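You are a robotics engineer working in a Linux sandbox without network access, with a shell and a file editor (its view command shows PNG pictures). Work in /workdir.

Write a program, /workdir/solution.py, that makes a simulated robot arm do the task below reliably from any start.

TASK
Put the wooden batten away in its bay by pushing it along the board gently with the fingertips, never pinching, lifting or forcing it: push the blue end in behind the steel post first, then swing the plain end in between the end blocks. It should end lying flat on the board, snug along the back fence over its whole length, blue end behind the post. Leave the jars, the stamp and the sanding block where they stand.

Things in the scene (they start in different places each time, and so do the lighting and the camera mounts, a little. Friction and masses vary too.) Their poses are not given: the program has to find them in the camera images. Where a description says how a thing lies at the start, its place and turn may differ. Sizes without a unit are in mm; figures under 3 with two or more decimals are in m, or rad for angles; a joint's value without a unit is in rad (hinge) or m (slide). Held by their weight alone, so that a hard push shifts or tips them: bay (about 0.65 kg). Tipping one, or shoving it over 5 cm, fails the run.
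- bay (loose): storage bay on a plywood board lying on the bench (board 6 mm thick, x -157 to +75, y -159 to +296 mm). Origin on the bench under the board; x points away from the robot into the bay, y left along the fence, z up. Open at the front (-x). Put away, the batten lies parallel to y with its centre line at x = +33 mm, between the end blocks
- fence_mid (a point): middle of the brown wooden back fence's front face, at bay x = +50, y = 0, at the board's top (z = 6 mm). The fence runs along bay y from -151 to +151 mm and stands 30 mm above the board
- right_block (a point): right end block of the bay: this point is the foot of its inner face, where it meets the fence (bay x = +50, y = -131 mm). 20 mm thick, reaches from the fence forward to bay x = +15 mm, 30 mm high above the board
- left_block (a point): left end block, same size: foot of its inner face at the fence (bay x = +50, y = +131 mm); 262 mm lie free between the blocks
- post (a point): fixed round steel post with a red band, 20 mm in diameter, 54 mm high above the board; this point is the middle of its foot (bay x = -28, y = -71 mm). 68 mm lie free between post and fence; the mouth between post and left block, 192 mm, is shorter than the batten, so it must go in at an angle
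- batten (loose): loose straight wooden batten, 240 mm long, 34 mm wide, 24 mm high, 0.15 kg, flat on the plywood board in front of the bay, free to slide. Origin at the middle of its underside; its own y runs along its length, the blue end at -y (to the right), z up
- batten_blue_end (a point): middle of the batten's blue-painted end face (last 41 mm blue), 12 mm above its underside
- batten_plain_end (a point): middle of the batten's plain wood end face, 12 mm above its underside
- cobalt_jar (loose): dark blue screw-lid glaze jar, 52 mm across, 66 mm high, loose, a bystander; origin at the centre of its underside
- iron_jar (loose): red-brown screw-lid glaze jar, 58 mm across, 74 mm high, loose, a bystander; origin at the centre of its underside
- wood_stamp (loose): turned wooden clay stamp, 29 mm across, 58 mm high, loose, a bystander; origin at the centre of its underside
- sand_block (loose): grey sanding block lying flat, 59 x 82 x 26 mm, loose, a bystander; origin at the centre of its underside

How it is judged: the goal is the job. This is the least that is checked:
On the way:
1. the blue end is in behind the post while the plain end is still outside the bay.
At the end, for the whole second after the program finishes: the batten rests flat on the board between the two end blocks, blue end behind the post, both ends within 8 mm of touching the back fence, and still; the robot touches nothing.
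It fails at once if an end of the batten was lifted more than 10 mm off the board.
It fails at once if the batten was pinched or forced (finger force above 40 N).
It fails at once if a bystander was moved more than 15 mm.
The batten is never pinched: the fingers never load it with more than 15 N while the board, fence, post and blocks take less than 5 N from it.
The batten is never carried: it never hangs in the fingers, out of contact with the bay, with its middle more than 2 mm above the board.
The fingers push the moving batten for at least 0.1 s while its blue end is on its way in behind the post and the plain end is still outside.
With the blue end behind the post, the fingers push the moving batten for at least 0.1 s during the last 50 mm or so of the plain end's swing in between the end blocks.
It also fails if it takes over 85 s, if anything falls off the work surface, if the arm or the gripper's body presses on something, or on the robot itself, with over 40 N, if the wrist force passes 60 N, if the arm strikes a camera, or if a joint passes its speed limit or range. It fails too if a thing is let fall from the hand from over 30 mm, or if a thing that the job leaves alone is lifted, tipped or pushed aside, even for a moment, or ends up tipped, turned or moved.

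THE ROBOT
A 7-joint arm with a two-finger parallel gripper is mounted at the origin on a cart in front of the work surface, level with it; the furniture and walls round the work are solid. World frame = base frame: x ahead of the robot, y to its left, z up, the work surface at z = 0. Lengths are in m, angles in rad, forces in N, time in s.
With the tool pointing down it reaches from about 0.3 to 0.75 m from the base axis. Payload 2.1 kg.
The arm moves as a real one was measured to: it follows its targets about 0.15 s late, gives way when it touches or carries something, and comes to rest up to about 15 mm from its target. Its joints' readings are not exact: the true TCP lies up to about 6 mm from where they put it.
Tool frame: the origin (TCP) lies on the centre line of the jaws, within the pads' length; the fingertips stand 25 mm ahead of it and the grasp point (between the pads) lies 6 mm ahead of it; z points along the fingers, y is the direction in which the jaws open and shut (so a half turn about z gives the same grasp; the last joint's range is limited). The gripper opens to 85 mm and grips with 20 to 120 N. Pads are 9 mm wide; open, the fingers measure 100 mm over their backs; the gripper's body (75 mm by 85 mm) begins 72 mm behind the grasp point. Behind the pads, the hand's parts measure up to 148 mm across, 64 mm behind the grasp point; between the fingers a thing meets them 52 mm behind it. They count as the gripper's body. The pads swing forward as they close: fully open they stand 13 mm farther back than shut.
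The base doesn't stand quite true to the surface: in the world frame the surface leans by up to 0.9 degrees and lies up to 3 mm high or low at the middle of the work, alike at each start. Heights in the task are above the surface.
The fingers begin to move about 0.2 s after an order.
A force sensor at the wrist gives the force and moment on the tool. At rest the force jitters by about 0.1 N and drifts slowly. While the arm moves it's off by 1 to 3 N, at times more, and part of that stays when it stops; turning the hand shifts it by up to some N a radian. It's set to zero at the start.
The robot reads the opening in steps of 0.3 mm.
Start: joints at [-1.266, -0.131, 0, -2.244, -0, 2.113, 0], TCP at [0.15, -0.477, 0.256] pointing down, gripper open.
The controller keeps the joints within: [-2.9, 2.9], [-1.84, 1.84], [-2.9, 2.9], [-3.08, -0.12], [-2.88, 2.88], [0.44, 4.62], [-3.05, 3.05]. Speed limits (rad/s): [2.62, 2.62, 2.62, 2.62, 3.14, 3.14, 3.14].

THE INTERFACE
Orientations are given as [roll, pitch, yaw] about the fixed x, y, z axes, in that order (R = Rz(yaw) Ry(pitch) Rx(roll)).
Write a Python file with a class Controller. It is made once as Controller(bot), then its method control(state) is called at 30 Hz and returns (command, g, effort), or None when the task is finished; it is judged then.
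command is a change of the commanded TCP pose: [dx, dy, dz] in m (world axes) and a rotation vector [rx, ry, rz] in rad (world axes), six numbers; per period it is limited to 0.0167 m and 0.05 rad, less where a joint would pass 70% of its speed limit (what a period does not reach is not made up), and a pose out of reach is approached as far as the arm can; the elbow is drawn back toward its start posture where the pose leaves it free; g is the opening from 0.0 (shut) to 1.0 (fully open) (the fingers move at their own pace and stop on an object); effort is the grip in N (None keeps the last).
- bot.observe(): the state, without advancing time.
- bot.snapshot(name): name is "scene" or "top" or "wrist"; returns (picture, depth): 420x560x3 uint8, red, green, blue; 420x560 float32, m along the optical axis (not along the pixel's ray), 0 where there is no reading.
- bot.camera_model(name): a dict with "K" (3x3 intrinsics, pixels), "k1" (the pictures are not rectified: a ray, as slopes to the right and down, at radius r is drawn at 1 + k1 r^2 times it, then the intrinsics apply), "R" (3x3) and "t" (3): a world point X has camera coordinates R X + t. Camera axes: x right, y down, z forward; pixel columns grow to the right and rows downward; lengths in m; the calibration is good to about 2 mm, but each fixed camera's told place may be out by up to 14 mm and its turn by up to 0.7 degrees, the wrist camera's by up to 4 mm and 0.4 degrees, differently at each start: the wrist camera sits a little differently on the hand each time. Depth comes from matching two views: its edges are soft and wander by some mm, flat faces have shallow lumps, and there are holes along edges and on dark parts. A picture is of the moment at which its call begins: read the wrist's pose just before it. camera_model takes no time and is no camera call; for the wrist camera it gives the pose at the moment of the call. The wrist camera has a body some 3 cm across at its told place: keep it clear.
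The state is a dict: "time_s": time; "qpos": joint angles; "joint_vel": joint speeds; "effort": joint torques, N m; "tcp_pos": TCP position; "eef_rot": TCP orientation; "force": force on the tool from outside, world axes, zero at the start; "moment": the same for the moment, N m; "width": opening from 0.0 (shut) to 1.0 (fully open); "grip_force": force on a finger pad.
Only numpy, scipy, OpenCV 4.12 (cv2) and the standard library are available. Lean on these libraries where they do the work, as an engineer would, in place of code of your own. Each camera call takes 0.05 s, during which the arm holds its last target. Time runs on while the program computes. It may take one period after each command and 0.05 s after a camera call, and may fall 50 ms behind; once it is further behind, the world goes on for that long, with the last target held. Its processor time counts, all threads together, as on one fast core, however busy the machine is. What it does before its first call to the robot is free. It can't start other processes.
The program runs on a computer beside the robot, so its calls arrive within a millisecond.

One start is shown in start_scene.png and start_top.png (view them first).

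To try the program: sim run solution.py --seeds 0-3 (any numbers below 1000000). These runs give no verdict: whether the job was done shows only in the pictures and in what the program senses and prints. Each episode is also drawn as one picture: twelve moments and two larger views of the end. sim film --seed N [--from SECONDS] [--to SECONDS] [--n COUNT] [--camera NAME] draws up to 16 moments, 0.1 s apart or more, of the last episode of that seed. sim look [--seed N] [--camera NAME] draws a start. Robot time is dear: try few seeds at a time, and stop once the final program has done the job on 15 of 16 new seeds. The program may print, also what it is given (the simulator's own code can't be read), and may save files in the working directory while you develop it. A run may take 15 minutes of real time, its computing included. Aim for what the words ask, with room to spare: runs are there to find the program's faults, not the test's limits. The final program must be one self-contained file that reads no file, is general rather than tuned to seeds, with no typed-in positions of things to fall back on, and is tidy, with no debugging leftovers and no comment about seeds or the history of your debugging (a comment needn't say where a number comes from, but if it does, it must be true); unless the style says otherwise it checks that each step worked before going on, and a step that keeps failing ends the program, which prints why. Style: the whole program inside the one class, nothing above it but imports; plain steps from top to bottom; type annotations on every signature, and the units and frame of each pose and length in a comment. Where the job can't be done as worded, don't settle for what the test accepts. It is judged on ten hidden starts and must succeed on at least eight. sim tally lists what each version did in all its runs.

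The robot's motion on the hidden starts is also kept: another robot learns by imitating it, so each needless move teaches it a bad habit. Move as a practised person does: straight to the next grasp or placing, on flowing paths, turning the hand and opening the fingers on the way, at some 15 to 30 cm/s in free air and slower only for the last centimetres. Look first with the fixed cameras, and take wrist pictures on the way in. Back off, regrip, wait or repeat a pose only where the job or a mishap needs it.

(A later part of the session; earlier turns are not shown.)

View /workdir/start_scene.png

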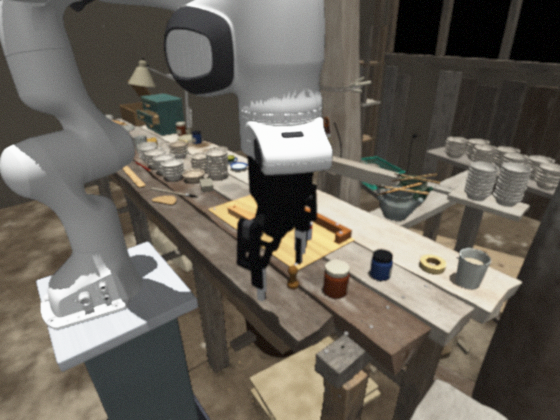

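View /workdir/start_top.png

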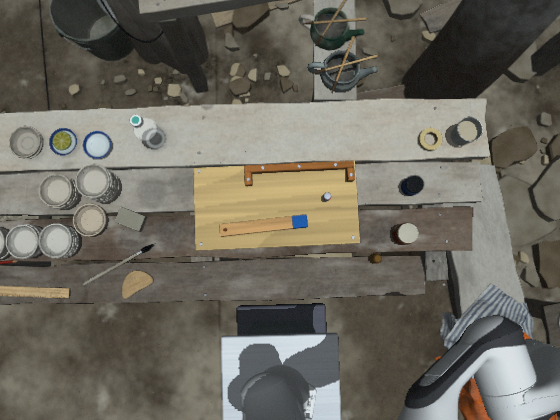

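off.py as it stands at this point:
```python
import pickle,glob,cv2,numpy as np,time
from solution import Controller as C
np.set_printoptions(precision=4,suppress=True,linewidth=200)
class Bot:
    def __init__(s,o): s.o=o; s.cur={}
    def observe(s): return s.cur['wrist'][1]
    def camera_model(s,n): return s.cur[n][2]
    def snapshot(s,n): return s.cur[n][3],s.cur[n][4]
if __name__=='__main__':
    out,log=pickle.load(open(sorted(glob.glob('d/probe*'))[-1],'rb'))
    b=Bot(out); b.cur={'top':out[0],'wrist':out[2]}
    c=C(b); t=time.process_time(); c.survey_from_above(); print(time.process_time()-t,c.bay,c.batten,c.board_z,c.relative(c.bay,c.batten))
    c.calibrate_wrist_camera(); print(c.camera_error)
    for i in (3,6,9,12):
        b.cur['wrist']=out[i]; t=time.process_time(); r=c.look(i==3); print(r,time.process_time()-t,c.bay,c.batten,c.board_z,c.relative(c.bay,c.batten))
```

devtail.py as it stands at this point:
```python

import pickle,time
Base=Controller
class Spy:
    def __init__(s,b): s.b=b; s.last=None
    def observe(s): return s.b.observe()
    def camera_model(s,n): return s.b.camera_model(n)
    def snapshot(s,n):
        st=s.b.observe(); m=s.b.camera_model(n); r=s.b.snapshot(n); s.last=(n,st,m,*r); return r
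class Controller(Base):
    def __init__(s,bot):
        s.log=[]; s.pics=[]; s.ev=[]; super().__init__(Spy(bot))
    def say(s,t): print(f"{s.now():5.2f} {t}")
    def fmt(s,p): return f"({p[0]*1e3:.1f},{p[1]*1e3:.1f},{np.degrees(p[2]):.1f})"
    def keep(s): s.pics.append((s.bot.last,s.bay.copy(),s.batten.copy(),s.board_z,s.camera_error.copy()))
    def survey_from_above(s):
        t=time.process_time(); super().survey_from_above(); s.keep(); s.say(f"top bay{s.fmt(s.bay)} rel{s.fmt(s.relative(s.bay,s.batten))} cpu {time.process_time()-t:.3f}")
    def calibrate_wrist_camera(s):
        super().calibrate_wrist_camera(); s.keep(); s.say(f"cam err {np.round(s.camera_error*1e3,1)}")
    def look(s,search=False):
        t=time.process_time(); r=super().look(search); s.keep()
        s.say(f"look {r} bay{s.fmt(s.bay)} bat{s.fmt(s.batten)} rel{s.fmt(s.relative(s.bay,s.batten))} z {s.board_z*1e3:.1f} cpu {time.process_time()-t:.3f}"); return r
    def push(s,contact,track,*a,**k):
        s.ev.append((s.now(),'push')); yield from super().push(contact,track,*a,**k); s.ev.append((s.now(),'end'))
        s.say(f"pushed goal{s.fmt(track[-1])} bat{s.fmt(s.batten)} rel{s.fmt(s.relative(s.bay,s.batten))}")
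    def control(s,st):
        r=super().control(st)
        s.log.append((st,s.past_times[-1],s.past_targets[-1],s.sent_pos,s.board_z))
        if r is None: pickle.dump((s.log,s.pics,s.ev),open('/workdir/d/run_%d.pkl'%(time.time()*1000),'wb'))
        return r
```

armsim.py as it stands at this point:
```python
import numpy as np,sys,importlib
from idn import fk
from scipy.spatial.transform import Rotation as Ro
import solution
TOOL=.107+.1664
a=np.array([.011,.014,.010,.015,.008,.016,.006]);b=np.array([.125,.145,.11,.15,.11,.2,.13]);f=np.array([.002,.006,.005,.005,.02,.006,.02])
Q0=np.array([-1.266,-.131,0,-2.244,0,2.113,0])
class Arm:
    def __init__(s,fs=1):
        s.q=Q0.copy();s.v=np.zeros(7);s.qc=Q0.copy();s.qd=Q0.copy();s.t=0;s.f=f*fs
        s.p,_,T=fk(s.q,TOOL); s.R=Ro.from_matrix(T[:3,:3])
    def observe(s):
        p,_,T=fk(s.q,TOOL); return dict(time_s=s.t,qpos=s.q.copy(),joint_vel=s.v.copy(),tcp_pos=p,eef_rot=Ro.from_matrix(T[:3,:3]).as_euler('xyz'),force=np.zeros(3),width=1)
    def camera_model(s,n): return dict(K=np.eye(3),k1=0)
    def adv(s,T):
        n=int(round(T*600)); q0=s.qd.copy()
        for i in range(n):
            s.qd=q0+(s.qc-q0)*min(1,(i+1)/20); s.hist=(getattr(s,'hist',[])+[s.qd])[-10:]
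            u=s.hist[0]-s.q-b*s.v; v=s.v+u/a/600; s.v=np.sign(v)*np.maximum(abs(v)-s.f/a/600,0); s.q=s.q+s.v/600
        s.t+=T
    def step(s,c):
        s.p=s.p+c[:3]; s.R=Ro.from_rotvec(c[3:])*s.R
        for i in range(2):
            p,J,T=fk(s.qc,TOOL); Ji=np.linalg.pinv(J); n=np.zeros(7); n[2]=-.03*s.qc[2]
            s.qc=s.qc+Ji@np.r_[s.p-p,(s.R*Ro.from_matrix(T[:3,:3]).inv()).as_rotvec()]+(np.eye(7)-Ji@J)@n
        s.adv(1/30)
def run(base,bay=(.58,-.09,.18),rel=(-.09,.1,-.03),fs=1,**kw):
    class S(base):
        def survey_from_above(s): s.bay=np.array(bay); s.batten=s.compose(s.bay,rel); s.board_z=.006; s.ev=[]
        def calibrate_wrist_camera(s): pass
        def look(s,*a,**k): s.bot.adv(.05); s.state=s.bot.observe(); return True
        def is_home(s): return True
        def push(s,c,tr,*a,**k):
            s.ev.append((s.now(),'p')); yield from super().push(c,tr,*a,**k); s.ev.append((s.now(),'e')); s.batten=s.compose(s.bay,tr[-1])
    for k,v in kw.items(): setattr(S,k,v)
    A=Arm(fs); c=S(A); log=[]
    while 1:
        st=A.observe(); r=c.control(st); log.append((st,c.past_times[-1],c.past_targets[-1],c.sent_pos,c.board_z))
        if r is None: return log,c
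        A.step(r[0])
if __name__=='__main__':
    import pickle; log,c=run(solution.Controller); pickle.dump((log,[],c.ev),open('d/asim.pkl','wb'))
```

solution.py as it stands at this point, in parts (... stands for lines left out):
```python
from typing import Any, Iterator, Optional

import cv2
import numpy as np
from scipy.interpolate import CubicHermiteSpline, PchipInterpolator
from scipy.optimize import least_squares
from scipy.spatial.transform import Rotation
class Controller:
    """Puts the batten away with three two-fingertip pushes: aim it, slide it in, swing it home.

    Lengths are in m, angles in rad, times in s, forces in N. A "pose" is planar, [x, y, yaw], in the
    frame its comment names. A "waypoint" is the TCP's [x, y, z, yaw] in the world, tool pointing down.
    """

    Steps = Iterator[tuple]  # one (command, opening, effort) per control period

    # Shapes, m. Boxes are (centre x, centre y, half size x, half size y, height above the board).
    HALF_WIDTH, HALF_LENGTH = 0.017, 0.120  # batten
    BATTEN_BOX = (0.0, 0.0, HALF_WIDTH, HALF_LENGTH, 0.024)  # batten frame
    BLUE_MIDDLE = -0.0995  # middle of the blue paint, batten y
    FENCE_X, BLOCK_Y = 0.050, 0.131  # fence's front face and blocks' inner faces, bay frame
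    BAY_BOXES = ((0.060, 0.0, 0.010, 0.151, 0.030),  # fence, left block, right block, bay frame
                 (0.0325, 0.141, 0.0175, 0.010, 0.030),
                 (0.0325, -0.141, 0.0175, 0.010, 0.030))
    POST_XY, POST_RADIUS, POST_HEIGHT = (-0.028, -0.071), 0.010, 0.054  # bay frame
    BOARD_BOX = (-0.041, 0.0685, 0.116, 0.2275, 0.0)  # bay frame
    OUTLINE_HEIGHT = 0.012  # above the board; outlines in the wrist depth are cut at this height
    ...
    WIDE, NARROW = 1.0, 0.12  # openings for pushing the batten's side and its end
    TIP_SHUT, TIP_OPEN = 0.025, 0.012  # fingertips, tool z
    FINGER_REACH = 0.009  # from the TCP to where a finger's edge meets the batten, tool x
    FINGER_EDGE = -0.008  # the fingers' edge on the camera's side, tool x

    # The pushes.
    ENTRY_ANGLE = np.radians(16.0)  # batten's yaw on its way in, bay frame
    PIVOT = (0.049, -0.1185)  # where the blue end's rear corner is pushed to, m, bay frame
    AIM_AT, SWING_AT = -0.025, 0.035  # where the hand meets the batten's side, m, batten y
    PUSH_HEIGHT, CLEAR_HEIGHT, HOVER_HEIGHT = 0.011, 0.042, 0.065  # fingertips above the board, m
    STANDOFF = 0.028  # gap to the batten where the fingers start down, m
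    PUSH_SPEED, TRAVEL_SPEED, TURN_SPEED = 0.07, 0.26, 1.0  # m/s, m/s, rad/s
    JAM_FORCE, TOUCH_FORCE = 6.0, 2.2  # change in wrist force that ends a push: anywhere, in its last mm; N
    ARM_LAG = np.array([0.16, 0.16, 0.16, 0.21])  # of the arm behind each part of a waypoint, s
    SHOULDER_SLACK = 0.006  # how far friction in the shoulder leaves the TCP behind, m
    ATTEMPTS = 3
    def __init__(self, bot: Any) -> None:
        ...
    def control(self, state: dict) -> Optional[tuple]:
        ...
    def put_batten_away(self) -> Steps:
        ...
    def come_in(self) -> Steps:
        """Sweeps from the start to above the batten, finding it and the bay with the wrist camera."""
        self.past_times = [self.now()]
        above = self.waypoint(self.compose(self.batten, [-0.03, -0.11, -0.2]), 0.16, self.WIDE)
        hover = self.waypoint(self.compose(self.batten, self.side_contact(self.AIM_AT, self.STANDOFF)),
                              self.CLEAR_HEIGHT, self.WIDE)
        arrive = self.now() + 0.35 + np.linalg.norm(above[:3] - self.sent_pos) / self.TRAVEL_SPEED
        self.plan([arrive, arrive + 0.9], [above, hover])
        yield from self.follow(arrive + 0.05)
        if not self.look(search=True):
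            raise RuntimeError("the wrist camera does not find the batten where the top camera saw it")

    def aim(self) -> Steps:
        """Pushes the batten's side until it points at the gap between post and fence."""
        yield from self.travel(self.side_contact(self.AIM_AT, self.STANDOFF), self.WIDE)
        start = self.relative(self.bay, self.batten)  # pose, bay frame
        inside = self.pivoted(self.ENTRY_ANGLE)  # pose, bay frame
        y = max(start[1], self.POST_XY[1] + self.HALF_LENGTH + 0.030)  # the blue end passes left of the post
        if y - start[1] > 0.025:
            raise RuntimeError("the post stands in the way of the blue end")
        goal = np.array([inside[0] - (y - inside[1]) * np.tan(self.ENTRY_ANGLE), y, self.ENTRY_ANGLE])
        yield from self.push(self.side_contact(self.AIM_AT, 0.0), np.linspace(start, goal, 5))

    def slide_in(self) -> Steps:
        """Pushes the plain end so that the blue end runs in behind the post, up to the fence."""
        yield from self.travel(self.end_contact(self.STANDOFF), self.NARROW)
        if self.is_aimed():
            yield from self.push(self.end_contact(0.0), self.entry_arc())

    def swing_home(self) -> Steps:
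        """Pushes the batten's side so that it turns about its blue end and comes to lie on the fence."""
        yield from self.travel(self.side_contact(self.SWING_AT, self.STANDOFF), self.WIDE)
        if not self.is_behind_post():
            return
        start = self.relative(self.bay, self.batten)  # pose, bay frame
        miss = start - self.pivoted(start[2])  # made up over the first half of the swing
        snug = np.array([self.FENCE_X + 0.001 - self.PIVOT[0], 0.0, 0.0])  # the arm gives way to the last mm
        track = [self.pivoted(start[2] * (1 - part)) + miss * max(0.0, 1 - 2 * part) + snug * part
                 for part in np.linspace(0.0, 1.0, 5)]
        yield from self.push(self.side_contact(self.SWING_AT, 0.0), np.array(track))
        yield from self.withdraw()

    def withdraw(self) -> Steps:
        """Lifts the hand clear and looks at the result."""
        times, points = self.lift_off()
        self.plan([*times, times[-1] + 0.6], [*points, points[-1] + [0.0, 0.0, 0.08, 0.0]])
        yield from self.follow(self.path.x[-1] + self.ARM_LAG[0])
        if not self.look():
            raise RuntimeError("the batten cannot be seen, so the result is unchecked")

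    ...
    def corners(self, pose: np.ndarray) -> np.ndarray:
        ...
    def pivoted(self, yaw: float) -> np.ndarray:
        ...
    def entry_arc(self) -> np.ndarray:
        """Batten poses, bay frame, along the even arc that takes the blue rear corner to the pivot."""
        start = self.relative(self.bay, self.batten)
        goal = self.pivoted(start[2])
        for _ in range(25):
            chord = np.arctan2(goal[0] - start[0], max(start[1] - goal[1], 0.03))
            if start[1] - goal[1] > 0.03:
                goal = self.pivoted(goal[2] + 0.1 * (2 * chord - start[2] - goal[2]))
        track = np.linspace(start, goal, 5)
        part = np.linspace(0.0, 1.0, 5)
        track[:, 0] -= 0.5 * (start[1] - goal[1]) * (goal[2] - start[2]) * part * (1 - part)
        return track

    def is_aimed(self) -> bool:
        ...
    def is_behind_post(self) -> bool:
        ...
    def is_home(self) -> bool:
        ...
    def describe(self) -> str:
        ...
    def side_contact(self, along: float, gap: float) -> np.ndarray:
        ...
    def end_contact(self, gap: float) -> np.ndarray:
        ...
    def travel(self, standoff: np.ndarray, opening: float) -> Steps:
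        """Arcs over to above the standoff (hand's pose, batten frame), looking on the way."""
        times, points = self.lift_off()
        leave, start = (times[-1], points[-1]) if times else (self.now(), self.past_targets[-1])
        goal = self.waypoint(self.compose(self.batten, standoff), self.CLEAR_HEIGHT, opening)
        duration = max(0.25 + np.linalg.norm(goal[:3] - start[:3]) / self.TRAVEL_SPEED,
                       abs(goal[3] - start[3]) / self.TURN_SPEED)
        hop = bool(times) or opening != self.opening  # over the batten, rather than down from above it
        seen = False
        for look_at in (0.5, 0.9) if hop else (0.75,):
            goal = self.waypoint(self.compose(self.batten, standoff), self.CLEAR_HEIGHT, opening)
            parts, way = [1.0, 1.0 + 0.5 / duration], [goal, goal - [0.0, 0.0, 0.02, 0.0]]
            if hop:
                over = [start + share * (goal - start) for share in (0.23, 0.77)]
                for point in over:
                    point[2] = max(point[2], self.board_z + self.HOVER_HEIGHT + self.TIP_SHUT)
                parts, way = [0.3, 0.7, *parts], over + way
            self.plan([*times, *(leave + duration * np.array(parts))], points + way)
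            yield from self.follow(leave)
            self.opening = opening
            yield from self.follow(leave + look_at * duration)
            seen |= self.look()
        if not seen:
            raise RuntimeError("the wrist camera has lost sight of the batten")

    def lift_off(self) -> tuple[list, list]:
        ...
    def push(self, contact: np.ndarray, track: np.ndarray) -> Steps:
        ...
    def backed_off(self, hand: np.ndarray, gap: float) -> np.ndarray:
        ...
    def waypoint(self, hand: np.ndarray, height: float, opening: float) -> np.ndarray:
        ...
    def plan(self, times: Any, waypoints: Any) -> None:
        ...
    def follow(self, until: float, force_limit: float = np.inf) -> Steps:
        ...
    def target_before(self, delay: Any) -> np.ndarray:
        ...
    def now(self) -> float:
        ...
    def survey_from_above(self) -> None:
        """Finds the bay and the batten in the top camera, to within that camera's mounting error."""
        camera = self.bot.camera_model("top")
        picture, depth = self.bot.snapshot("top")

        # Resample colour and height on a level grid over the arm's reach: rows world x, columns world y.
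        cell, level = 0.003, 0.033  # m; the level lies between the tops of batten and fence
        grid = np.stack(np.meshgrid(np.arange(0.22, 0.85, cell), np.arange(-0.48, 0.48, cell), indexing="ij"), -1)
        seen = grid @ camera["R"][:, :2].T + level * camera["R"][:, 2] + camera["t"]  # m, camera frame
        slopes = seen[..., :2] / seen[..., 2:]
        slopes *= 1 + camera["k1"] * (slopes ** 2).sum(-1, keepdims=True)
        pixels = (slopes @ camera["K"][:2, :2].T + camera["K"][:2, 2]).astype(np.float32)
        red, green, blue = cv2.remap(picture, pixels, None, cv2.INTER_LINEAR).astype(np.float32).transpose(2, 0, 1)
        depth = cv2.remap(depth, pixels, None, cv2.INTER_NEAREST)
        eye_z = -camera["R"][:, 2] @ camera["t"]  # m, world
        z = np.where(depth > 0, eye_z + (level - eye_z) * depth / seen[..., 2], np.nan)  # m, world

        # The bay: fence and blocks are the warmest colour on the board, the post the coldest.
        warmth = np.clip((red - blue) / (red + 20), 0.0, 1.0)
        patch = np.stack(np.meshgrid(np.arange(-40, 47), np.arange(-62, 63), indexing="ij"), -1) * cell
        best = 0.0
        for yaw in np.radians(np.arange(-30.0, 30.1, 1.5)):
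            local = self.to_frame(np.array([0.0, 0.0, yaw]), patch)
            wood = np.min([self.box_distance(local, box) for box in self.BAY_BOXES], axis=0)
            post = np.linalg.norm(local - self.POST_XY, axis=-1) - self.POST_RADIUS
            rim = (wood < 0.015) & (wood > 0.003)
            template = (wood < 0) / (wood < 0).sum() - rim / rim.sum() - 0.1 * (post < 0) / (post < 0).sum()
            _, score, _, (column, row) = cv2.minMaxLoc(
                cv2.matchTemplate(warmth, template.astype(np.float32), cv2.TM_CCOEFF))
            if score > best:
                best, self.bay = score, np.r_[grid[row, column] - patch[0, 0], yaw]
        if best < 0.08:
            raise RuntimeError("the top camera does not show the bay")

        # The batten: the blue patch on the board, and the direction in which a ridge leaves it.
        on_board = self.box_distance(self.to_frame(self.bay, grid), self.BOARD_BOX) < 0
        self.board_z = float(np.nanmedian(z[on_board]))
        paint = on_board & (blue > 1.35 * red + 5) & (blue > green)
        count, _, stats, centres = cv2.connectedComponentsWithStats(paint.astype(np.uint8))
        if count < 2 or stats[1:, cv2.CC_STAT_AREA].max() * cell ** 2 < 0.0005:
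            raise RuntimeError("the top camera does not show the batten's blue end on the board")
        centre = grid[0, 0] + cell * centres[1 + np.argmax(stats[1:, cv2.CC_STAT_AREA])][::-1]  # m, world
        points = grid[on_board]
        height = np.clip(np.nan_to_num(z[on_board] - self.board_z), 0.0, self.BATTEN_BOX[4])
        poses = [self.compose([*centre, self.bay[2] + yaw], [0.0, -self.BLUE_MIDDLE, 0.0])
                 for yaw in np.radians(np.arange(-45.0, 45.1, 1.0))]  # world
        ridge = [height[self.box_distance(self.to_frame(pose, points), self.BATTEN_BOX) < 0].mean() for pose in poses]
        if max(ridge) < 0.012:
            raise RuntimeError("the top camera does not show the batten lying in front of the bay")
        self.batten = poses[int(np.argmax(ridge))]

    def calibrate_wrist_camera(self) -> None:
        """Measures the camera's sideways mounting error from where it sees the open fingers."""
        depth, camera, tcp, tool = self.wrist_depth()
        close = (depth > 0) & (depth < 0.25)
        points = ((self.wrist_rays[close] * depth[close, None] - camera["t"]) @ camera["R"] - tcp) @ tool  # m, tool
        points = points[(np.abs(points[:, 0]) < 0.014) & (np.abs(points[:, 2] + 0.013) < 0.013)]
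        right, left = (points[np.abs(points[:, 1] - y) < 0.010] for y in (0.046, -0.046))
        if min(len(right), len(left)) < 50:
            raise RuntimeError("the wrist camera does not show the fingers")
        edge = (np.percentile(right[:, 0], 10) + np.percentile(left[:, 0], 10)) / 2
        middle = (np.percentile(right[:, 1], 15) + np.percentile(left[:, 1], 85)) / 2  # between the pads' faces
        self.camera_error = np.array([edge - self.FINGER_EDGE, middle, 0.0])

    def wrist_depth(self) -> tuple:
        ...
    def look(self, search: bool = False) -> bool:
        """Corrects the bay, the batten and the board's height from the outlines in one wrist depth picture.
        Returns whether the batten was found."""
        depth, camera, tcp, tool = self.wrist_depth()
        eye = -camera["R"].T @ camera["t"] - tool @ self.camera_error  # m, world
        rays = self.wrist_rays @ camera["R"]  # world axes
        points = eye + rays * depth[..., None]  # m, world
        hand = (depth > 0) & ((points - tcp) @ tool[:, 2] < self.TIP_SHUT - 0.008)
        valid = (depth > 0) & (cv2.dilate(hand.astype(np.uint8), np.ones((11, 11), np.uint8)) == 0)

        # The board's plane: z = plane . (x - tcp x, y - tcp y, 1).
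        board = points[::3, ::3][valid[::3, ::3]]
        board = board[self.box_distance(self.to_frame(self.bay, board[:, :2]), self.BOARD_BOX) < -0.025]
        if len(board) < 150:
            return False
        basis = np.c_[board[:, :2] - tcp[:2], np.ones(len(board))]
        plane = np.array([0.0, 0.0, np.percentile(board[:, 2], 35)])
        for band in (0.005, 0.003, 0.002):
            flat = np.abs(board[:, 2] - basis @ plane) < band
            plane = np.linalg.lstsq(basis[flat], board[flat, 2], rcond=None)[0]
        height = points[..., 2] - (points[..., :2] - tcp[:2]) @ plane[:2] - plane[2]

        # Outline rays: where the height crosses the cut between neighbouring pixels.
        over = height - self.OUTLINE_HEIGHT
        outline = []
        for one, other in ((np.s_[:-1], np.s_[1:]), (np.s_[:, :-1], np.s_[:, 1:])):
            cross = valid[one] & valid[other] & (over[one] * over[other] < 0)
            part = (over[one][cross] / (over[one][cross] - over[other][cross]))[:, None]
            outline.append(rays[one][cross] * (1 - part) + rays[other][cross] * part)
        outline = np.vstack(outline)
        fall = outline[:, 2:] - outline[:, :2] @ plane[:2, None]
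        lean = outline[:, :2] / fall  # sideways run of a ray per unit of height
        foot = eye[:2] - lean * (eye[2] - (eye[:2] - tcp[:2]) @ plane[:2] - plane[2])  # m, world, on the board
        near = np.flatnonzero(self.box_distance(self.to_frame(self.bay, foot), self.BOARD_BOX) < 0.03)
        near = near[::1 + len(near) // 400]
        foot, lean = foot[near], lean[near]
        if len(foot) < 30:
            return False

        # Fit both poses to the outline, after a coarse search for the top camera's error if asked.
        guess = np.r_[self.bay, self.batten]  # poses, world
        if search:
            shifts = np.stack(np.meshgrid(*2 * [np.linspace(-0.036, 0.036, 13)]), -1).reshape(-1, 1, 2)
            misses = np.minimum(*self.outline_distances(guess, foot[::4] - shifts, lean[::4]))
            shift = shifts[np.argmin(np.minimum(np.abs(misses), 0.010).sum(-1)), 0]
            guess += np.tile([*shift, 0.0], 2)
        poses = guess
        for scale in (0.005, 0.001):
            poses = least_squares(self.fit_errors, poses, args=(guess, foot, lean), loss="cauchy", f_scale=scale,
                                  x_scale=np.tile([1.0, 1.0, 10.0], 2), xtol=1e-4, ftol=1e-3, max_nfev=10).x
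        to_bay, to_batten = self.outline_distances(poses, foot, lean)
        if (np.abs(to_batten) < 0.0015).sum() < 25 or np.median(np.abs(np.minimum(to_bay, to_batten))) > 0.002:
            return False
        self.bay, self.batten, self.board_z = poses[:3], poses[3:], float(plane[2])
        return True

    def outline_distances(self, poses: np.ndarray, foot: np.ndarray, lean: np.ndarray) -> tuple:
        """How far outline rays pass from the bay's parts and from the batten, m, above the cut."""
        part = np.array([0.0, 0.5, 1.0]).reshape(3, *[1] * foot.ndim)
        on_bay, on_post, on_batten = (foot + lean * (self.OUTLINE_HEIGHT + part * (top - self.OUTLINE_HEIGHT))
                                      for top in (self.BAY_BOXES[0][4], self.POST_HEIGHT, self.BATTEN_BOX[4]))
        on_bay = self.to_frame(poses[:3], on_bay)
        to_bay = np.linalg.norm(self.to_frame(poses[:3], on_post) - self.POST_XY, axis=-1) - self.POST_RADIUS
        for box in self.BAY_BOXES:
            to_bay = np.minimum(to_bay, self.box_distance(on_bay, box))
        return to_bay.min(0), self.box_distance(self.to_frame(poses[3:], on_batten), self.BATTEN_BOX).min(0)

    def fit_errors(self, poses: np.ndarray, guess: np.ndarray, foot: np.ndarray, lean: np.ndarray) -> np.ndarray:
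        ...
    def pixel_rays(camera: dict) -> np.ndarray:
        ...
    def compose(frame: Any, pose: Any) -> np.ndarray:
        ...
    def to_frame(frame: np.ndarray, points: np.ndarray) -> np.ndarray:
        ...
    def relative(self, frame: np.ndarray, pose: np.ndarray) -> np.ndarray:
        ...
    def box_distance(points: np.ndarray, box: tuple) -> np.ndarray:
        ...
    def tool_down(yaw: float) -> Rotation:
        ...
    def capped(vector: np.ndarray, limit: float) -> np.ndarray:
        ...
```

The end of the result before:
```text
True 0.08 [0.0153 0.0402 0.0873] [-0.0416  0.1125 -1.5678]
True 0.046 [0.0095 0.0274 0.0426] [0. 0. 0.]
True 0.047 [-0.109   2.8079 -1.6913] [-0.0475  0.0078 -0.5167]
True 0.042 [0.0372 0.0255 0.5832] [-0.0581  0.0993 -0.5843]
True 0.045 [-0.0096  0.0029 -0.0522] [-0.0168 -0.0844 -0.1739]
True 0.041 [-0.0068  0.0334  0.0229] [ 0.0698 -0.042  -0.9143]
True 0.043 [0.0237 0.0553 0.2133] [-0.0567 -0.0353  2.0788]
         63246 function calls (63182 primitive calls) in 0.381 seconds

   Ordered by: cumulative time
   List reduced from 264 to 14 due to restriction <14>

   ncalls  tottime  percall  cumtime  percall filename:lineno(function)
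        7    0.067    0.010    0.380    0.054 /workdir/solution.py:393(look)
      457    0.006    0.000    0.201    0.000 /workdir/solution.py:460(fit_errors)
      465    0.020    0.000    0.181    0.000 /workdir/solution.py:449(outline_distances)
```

```bash
cd /workdir; python3 - <<'E'
s=open('solution.py').read()
def rep(a,b):
    global s
    assert s.count(a)==1,a
    s=s.replace(a,b)
def block(a,b,new):
    global s
    i=s.index(a); j=s.index(b,i); s=s[:i]+new+s[j:]
rep("Any, Iterator, Optional","Any, Generator, Optional")
rep("Steps = Iterator[tuple]  # one (command, opening, effort) per control period","Steps = Generator[tuple, None, Any]  # yields one (command, opening, effort) per control period")
rep("if not self.look(search=True):","if not (yield from self.look(search=True)):")
rep("if not self.look():","if not (yield from self.look()):")
rep("seen |= self.look()","seen |= yield from self.look()")
rep("(0.5, 0.9) if hop else (0.75,)","(0.5, 0.86) if hop else (0.55,)")
rep("yield from self.follow(arrive + 0.05)","yield from self.follow(arrive)")
rep("yield from self.follow(self.path.x[-1] + self.ARM_LAG[0])\n        if not (yield","yield from self.follow(self.path.x[-1] + 0.1)\n        if not (yield")
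block("    def look(","        depth, camera, tcp, tool = self.wrist_depth()\n        eye",'''    def look(self, search: bool = False) -> Steps:
        """Corrects the bay, the batten and the board's height from one wrist picture, while the arm moves on.
        Returns whether the batten was found."""
        outline = self.wrist_outline()
        if outline is None:
            return False
        foot, lean, board_z = outline
        guess = np.r_[self.bay, self.batten]  # poses, world
        if search:  # over the top camera's error, which is the same for both
            shifts = np.stack(np.meshgrid(*2 * [np.linspace(-0.042, 0.042, 13)]), -1).reshape(-1, 1, 2)  # m, world
            misses = np.minimum(*self.outline_distances(guess, foot[::4] - shifts, lean[::4]))
            shift = shifts[np.argmin(np.minimum(np.abs(misses), 0.010).sum(-1)), 0]
            guess += np.tile([*shift, 0.0], 2)
        poses = guess
        for scale in (0.005, 0.001):  # m
            yield from self.follow(self.now() + 0.001)
            poses = least_squares(self.fit_errors, poses, args=(guess, foot, lean), loss="cauchy", f_scale=scale,
                                  x_scale=np.tile([1.0, 1.0, 10.0], 2), xtol=1e-4, ftol=3e-3, max_nfev=10).x
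        to_bay, to_batten = self.outline_distances(poses, foot, lean)
        if (np.abs(to_batten) < 0.0015).sum() < 25 or np.median(np.abs(np.minimum(to_bay, to_batten))) > 0.002:
            return False
        self.bay, self.batten, self.board_z = poses[:3], poses[3:], board_z
        return True

    def wrist_outline(self) -> Optional[tuple[np.ndarray, np.ndarray, float]]:
        """Takes a wrist picture and finds the rays that graze whatever stands on the board. Returns where
        they meet the board (m, world), their sideways run per unit of height, and the board's z under the hand."""
''')
rep("        if len(board) < 150:\n            return False","        if len(board) < 150:\n            return None")
rep("lean = outline[:, :2] / fall  # sideways run of a ray per unit of height","lean = outline[:, :2] / fall")
block("        foot, lean = foot[near], lean[near]","    def outline_distances",'''        return (foot[near], lean[near], float(plane[2])) if len(near) >= 30 else None

''')
open('solution.py','w').write(s)
d=open('devtail.py').read().replace("r=super().look(search)","r=yield from super().look(search)")
open('devtail.py','w').write(d)
d=open('armsim.py').read().replace("s.bot.observe(); return True","s.bot.observe(); yield from (); return True")
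open('armsim.py','w').write(d)
E
python3 armsim.py && cat solution.py devtail.py > dev.py && sim run dev.py --seeds 3-4 && python3 plot.py -2 && mv m.png m3.png && python3 plot.py
```

View /workdir/m3.png

View /workdir/m.png

```text
Put away: blue end -1.0 mm and plain end -1.0 mm off the fence, 1.5 mm off centre
seed 3: ran (17.57 s, 0.16 s of it while the program computed)
  peaks (forces smoothed over 0.04 s; joint_speed as a share of its limit): {'wrist_N': 4.42, 'joint_speed': 0.4}
  printed:
     0.00 top bay(613.0,-114.0,1.5) rel(-96.6,102.1,-6.0) cpu 0.473
     0.21 cam err [-1.  -0.5  0. ]
     2.56 look True bay(618.3,-108.9,1.6) bat(517.2,-10.0,-4.1) rel(-98.4,101.6,-5.7) z 6.0 cpu 0.111
     3.14 look True bay(620.5,-107.0,1.6) bat(518.1,-6.3,-3.9) rel(-99.6,103.5,-5.5) z 7.0 cpu 0.113
     5.71 pushed goal(-32.3,103.5,16.0) bat(586.9,-5.4,17.6) rel(-30.7,102.5,16.0)
     7.19 look True bay(619.8,-107.0,1.7) bat(587.2,-4.7,17.7) rel(-29.5,103.2,16.0) z 9.4 cpu 0.074
     7.74 look True bay(619.1,-101.5,1.7) bat(586.5,-2.1,17.7) rel(-29.6,100.3,16.0) z 10.5 cpu 0.086
    10.88 pushed goal(0.7,-7.3,15.4) bat(620.4,-109.3,17.2) rel(1.1,-7.9,15.4)
    12.36 look True bay(618.6,-103.1,1.9) bat(617.4,-110.2,16.6) rel(-1.4,-7.0,14.6) z 9.1 cpu 0.074
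    12.91 look True bay(619.3,-104.0,2.0) bat(617.1,-110.8,16.6) rel(-2.4,-6.6,14.7) z 8.1 cpu 0.066
    14.84 pushed goal(34.0,1.5,0.0) bat(652.2,-100.6,2.0) rel(33.0,2.3,0.0)
    16.23 look True bay(619.0,-105.2,2.2) bat(653.0,-99.3,1.9) rel(34.1,4.6,-0.3) z 8.6 cpu 0.088
    Put away: blue end -0.6 mm and plain end -1.7 mm off the fence, 4.6 mm off centre
seed 4: ran (17.92 s, 0.13 s of it while the program computed)
  peaks (forces smoothed over 0.04 s; joint_speed as a share of its limit): {'wrist_N': 4.87, 'joint_speed': 0.4}
  printed:
     0.00 top bay(607.0,-30.0,-3.0) rel(-85.8,122.7,-1.0) cpu 0.446
     0.23 cam err [-2.1 -0.7  0. ]
     2.95 look True bay(626.1,-37.3,-3.0) bat(541.6,84.9,-2.9) rel(-90.8,117.7,0.1) z 6.4 cpu 0.101
     3.47 look True bay(626.1,-37.3,-3.0) bat(542.8,91.4,-2.5) rel(-89.9,124.3,0.5) z 6.9 cpu 0.096
     5.73 pushed goal(-38.3,124.3,16.0) bat(596.1,88.6,13.0) rel(-36.5,124.2,16.0)
     7.22 look True bay(625.8,-37.3,-2.9) bat(596.0,91.5,12.7) rel(-36.3,127.2,15.6) z 8.8 cpu 0.095
     7.77 look True bay(626.4,-30.3,-2.9) bat(596.9,89.4,13.0) rel(-35.5,118.1,16.0) z 10.3 cpu 0.075
    11.23 pushed goal(0.1,-7.6,15.7) bat(628.1,-37.7,12.8) rel(2.1,-7.3,15.7)
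    12.72 look True bay(625.7,-34.7,-2.7) bat(620.0,-40.6,10.5) rel(-5.5,-6.1,13.2) z 8.3 cpu 0.080
    13.27 look True bay(625.8,-33.4,-2.6) bat(619.3,-41.4,10.6) rel(-6.2,-8.3,13.2) z 7.0 cpu 0.057
    15.23 pushed goal(34.0,1.5,0.0) bat(658.5,-33.7,-2.6) rel(32.7,1.2,0.0)
    16.62 look True bay(625.5,-34.3,-2.2) bat(660.6,-30.8,-2.6) rel(34.9,4.8,-0.4) z 8.2 cpu 0.054
    Put away: blue end -1.0 mm and plain end -2.7 mm off the fence, 4.8 mm off centre
seed 3 drawn, picture: /workdir/pics/film_5_3.png
seed 4 drawn, picture: /workdir/pics/film_5_4.png
2 run
```

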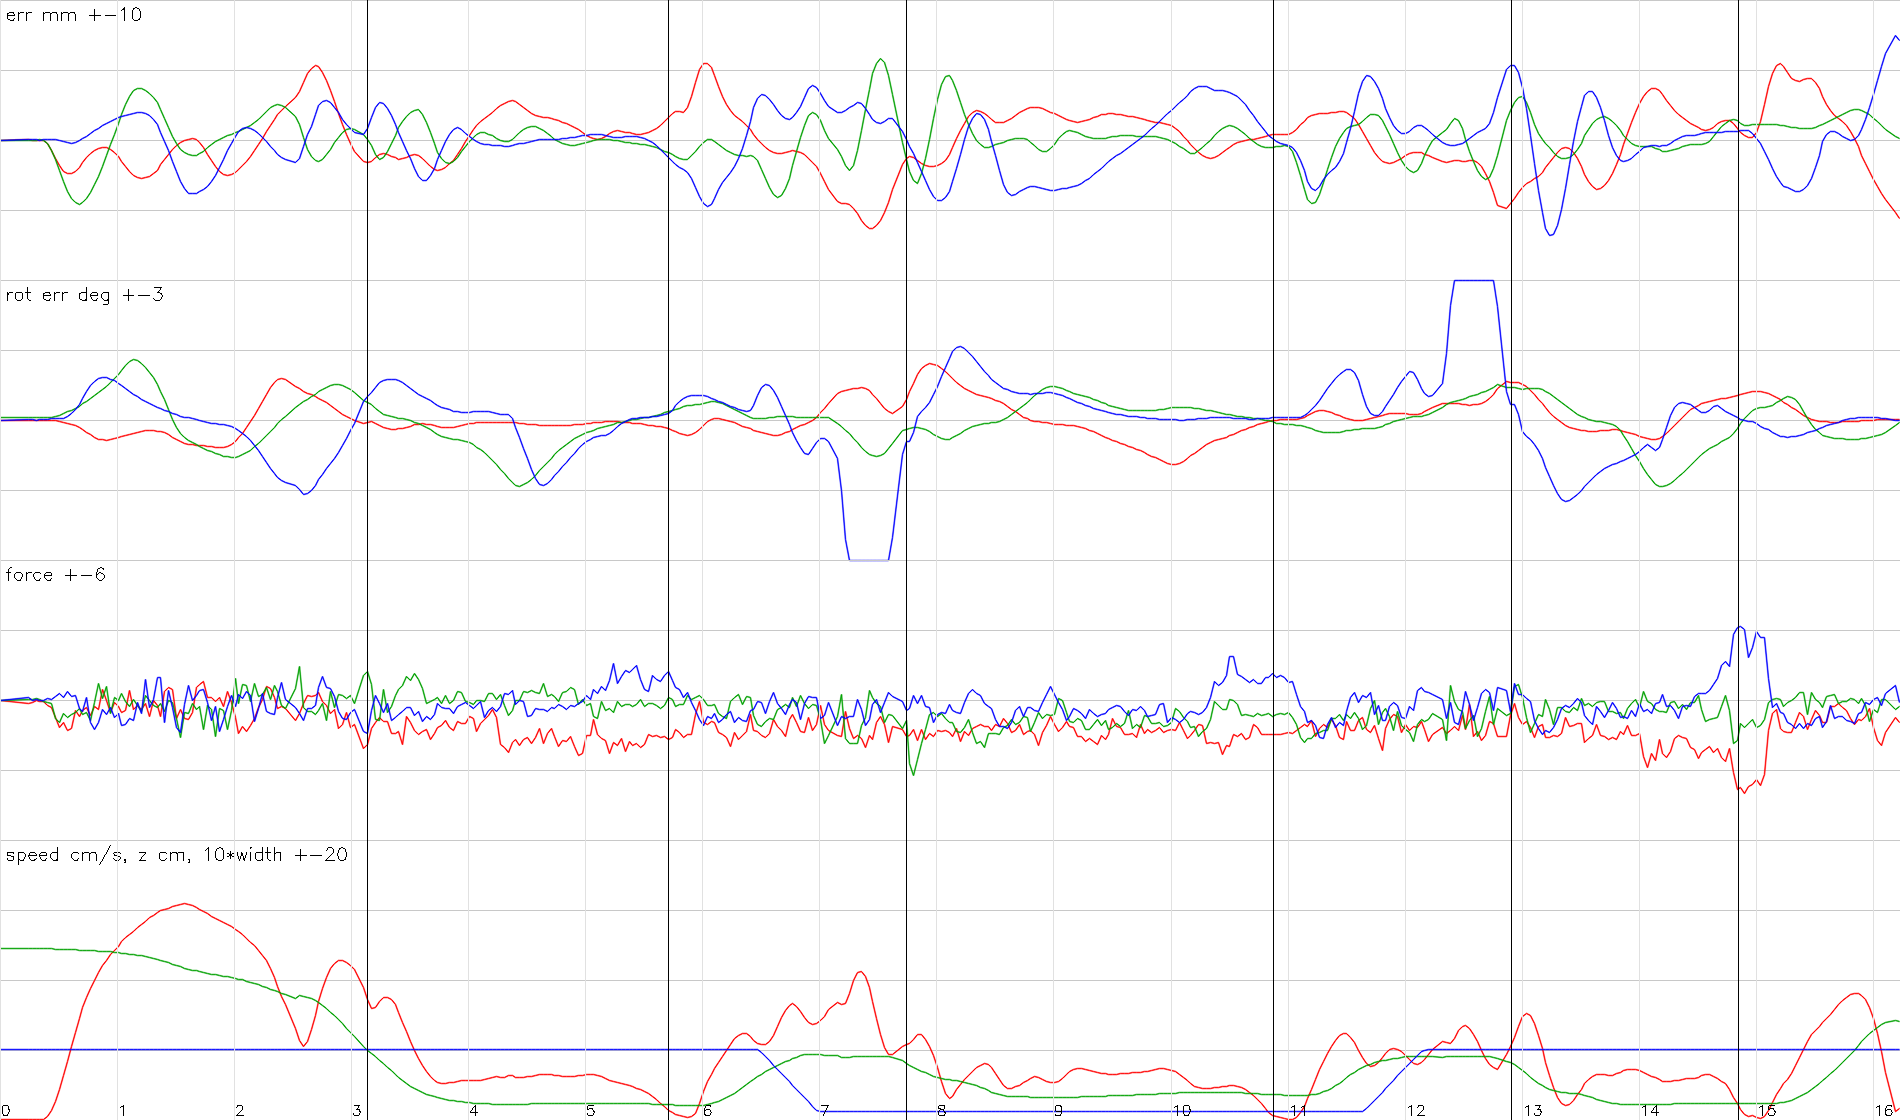

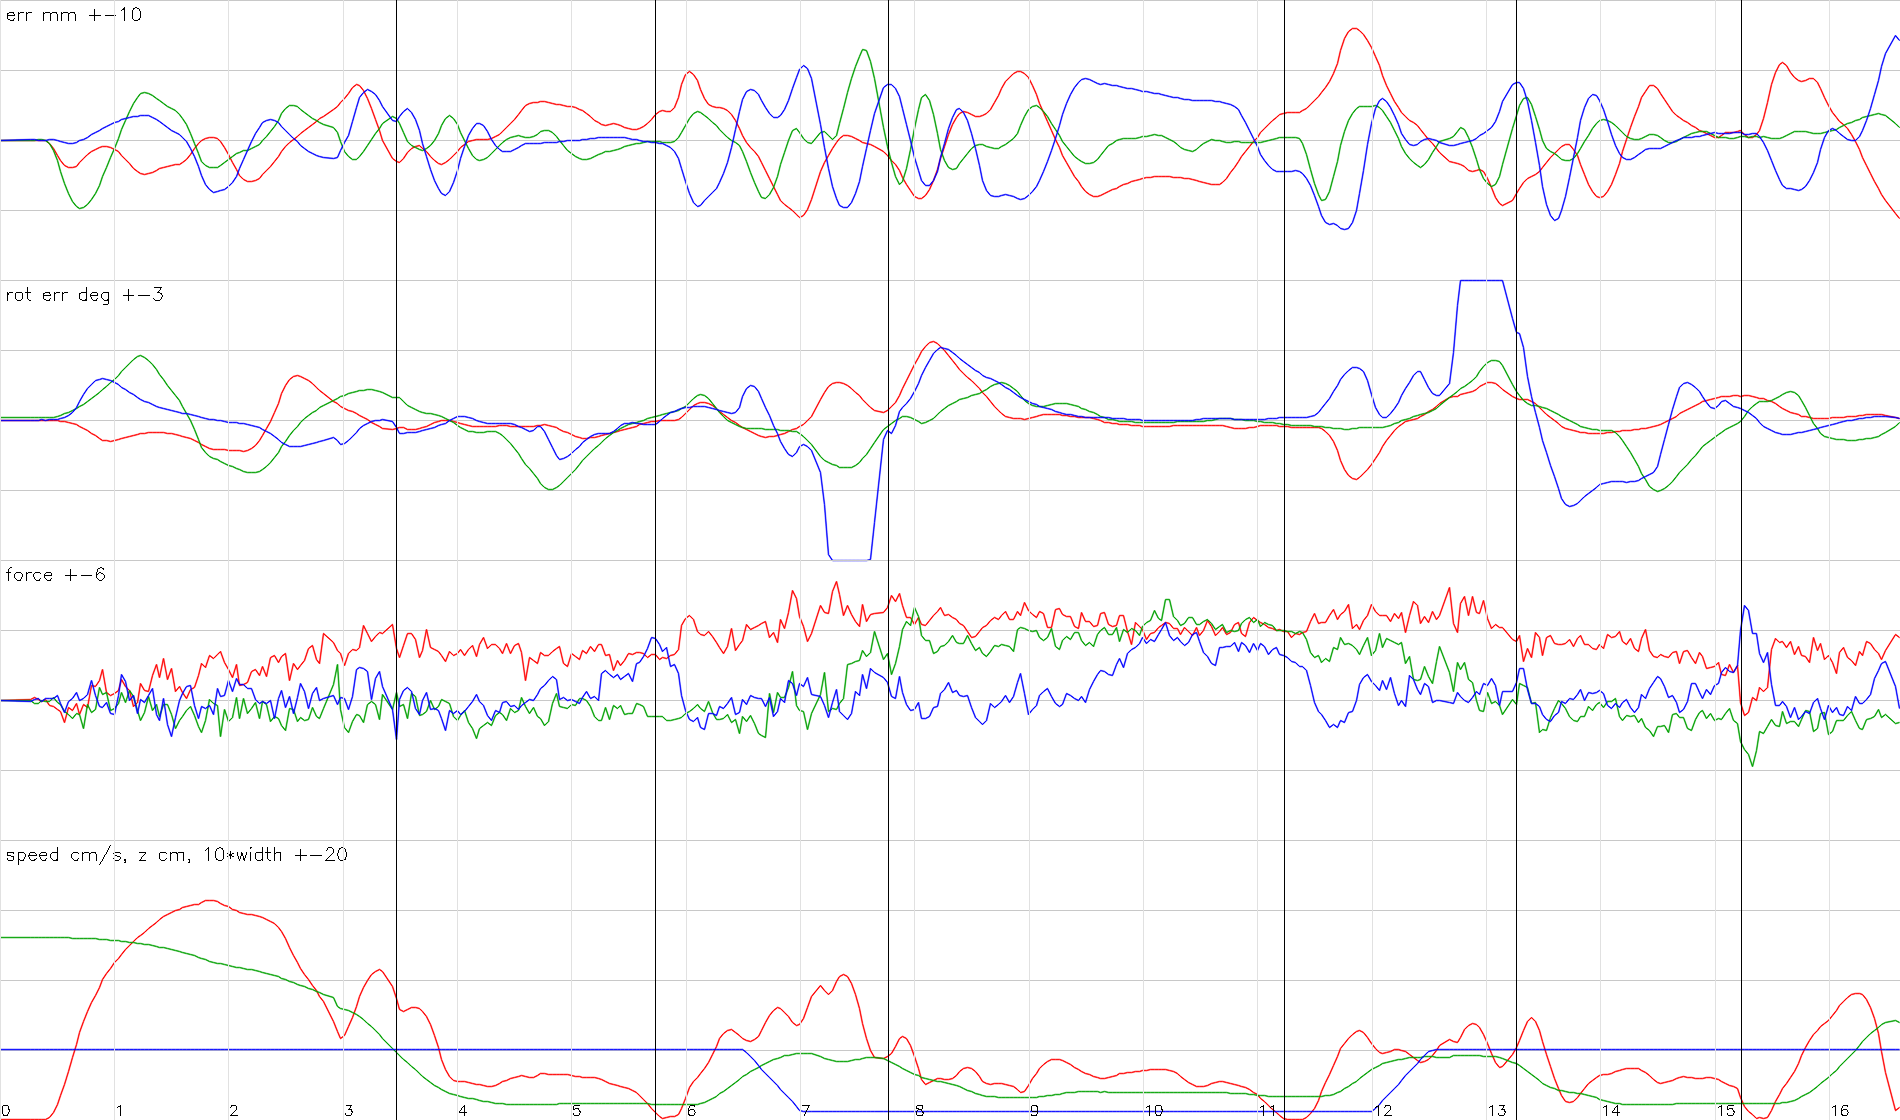

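```bash
cd /workdir; python3 - <<'E'
s=open('solution.py').read()
def rep(a,b,n=1):
    global s
    assert s.count(a)==n,a
    s=s.replace(a,b)
def block(a,b,new):
    global s
    i=s.index(a); j=s.index(b,i); s=s[:i]+new+s[j:]
rep("    PIVOT = (0.049, -0.1185)  # where the blue end's rear corner is pushed to, m, bay frame\n",
"""    PIVOT = (FENCE_X + 0.0005, -0.119)  # where the blue end's rear corner is pushed to, m, bay frame
    FENCE_BIAS = np.array([0.004, 0.0, 0.0])  # the way in is aimed this much deeper, so the fence guides it; m, bay frame
""")
rep("[-0.03, -0.11, -0.2]), 0.16","[-0.03, -0.14, -0.25]), 0.15")
block("    def aim(","    def slide_in",'''    def aim(self) -> Steps:
        """Pushes the batten's side until it points at the gap between post and fence."""
        least_y = self.POST_XY[1] + self.HALF_LENGTH + 0.030  # for the blue end to pass the post, m, bay frame
        if self.relative(self.bay, self.batten)[1] < least_y - 0.025:
            raise RuntimeError("the post stands in the way of the blue end")
        yield from self.travel(self.side_contact(self.AIM_AT, self.STANDOFF), self.WIDE)
        start = self.relative(self.bay, self.batten)  # pose, bay frame
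        inside = self.pivoted(self.ENTRY_ANGLE) + self.FENCE_BIAS  # pose, bay frame
        run = max(start[1], least_y) - inside[1]  # m, bay y
        goal = inside + [-run * np.tan(self.ENTRY_ANGLE), run, 0.0]  # pose, bay frame
        yield from self.push(self.side_contact(self.AIM_AT, 0.0), np.linspace(start, goal, 5))

''')
block("        miss = start","        yield from self.push(self.side_contact(self.SWING_AT, 0.0)",'''        miss = start - self.pivoted(start[2])  # m, bay frame; made up over the first half of the swing
        track = [self.pivoted(start[2] * (1 - part)) + miss * max(0.0, 1 - 2 * part)
                 for part in np.linspace(0.0, 1.0, 5)]  # poses, bay frame
''')
block("        start = self.relative(self.bay, self.batten)\n        goal = self.pivoted(start[2])","        track = np.linspace(start, goal, 5)\n        part",'''        start = self.relative(self.bay, self.batten)
        goal = self.pivoted(start[2]) + self.FENCE_BIAS
        if start[1] - goal[1] > 0.03:  # room to steer; an arc's chord halves the turn
            for _ in range(25):
                chord = np.arctan2(goal[0] - start[0], start[1] - goal[1])
                goal = self.pivoted(goal[2] + 0.1 * (2 * chord - start[2] - goal[2])) + self.FENCE_BIAS
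''')
open('solution.py','w').write(s)
E
cat > t3.py <<'E'
from off import *
import re
src=open('solution.py').read().replace("        if best < 0.08:","        self.dbg=[best]\n        if best < 0.08:").replace("        centre = grid[0, 0]","        self.dbg.append(stats[1:,4].max()*9)\n        centre = grid[0, 0]").replace("        if max(ridge) <","        self.dbg.append(max(ridge))\n        if max(ridge) <")
ns={}; exec(src,ns); C=ns['Controller']
for f in sorted(glob.glob('d/run*')):
    log,pics,ev=pickle.load(open(f,'rb')); b=Bot(0); b.cur={'top':pics[0][0],'wrist':pics[1][0]}; c=C(b); c.survey_from_above(); print(np.array(c.dbg))
n,st,m,im,d=pics[0][0]
for i in list(range(1,7))+list(range(8,26)):
    b.cur['top']=(n,st,m,cv2.imread(f'pics/look_{i}.png')[...,::-1].copy(),d); c.dbg=[]
    try: c.survey_from_above()
    except RuntimeError as e: pass
    print(i,np.array(c.dbg[:2]),c.bay)
E
python3 t3.py
cat solution.py devtail.py > fault.py; cat >> fault.py <<'E'
Dev=Controller
class Controller(Dev):
    def push(s,contact,track):
        s.n=getattr(s,'n',0)+1
        f={1:.5,3:.88,5:.75}.get(s.n,1)
        u=np.linspace(0,4*f,5); tr=np.array([np.interp(u,range(5),c) for c in track.T]).T
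        yield from super().push(contact,tr)
        s.batten=s.compose(s.bay,track[-1]) if s.n!=1 else s.batten
E
sim run fault.py --seeds 11
```

```text
[   0.3015 1287.        0.0184]
[   0.3077 1314.        0.0187]
[   0.293  1341.        0.0188]
[   0.3617 1359.        0.0176]
1 [   0.3037 1260.    ] [ 0.601  -0.087   0.1571]
2 [   0.2961 1233.    ] [ 0.565  -0.063  -0.1833]
3 [   0.2834 1260.    ] [ 0.625 -0.111  0.   ]
4 [   0.3617 1359.    ] [ 0.607  -0.03   -0.0524]
5 [   0.3411 1278.    ] [ 0.601  -0.021  -0.1047]
6 [   0.2639 1161.    ] [ 0.556  -0.078  -0.1047]
8 [   0.3286 1368.    ] [ 0.616   0.021  -0.1309]
9 [   0.3358 1269.    ] [0.604  0.009  0.1047]
10 [   0.3319 1287.    ] [ 0.58   -0.057   0.0524]
11 [   0.286 1269.   ] [ 0.634  -0.084  -0.1571]
12 [   0.3108 1287.    ] [ 0.538  -0.051  -0.0524]
13 [   0.2977 1233.    ] [ 0.637  -0.06   -0.2094]
14 [   0.2761 1260.    ] [ 0.637  -0.12   -0.1047]
15 [   0.3133 1323.    ] [ 0.583  -0.165   0.1309]
16 [   0.2972 1260.    ] [ 0.565  -0.03   -0.1309]
17 [   0.3273 1332.    ] [ 0.628  -0.069  -0.2094]
18 [   0.231 1215.   ] [ 0.637  -0.153  -0.0785]
19 [   0.2797 1251.    ] [ 0.595  -0.054  -0.1833]
20 [   0.3087 1251.    ] [ 0.586  -0.081  -0.1833]
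21 [   0.2774 1242.    ] [ 0.553 -0.09   0.   ]
22 [   0.2744 1233.    ] [ 0.565  -0.09   -0.2356]
23 [   0.3355 1197.    ] [ 0.535 -0.171  0.   ]
24 [   0.2803 1233.    ] [ 0.598  -0.063  -0.2356]
25 [   0.403 1296.   ] [ 0.586   0.027  -0.0262]
seed 11: stopped at 22.96 s: the program stopped with an error, or used up its computing time (22.96 s, 0.17 s of it while the program computed)
  peaks (forces smoothed over 0.04 s; joint_speed as a share of its limit): {'wrist_N': 5.12, 'joint_speed': 0.42}
  printed:
    Traceback (most recent call last):
      File "/workdir/fault.py", line 536, in control
        r=super().control(st)
      File "/workdir/fault.py", line 71, in control
        return next(self.steps, None)
      File "/workdir/fault.py", line 94, in put_batten_away
        yield from self.withdraw()
      File "/workdir/fault.py", line 142, in withdraw
        self.plan([*times, times[-1] + 0.6], [*points, points[-1] + [0.0, 0.0, 0.08, 0.0]])
                           ~~~~~^^^^
    IndexError: list index out of range
     0.00 top bay(535.0,-42.0,0.0) rel(-88.5,92.4,-2.0) cpu 0.440
     0.28 cam err [ 2.2 -1.8  0. ]
     2.59 look True bay(557.5,-45.0,-0.4) bat(467.3,45.8,-2.3) rel(-90.9,90.2,-1.9) z 4.8 cpu 0.060
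     3.14 look True bay(557.5,-45.0,-0.4) bat(467.4,48.9,-1.9) rel(-90.8,93.3,-1.5) z 5.7 cpu 0.085
     5.04 pushed goal(-57.4,93.3,7.3) bat(503.3,48.7,6.9) rel(-54.9,93.4,7.3)
    Not there yet: blue end 72.8 mm and plain end 103.2 mm off the fence, 93.4 mm off centre
     5.86 look True bay(558.8,-39.1,-0.4) bat(503.5,47.6,5.7) rel(-55.9,86.3,6.1) z 6.8 cpu 0.073
     5.97 look True bay(559.0,-40.2,-0.4) bat(503.5,47.0,6.0) rel(-56.0,86.8,6.4) z 6.7 cpu 0.112
     7.91 pushed goal(-22.2,86.8,16.0) bat(539.3,46.8,15.6) rel(-20.2,86.9,16.0)
     9.39 look True bay(559.7,-39.9,-0.4) bat(538.4,50.3,15.0) rel(-22.0,90.0,15.4) z 8.1 cpu 0.076
     9.94 look True bay(559.7,-39.0,-0.4) bat(539.0,48.9,15.1) rel(-21.3,87.8,15.5) z 9.6 cpu 0.056
    12.68 pushed goal(2.3,3.4,15.7) bat(560.7,-36.7,15.3) rel(1.0,2.3,15.7)
    14.16 look True bay(559.2,-40.9,-0.4) bat(556.8,-38.7,14.6) rel(-2.4,2.2,15.0) z 8.1 cpu 0.110
    14.71 look True bay(559.5,-40.6,-0.5) bat(556.6,-39.0,14.6) rel(-2.9,1.5,15.1) z 6.9 cpu 0.045
    Not there yet: blue end 5.2 mm and plain end 67.9 mm off the fence, 1.5 mm off centre
    15.62 look True bay(559.3,-39.5,-0.5) bat(556.7,-39.0,14.9) rel(-2.6,0.5,15.4) z 7.5 cpu 0.059
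    16.18 look True bay(559.1,-40.5,-0.6) bat(556.8,-37.7,14.8) rel(-2.2,2.8,15.4) z 8.6 cpu 0.076
    17.68 pushed goal(6.3,-7.8,15.4) bat(564.8,-50.6,14.8) rel(5.9,-10.1,15.4)
    19.16 look True bay(559.0,-41.3,-0.5) bat(561.8,-52.9,13.7) rel(2.9,-11.6,14.2) z 7.9 cpu 0.056
    19.71 look True bay(559.8,-40.5,-0.5) bat(561.5,-53.6,14.1) rel(1.8,-13.0,14.6) z 6.8 cpu 0.055
    21.57 pushed goal(25.9,-0.3,3.6) bat(588.2,-39.3,3.2) rel(28.4,1.4,3.6)
    22.96 look True bay(558.9,-41.8,-0.3) bat(588.6,-37.5,1.7) rel(29.7,4.4,2.0) z 7.5 cpu 0.089
    Not there yet: blue end -0.8 mm and plain end 7.4 mm off the fence, 4.4 mm off centre
seed 11 drawn, picture: /workdir/pics/film_6_11.png
1 run
```

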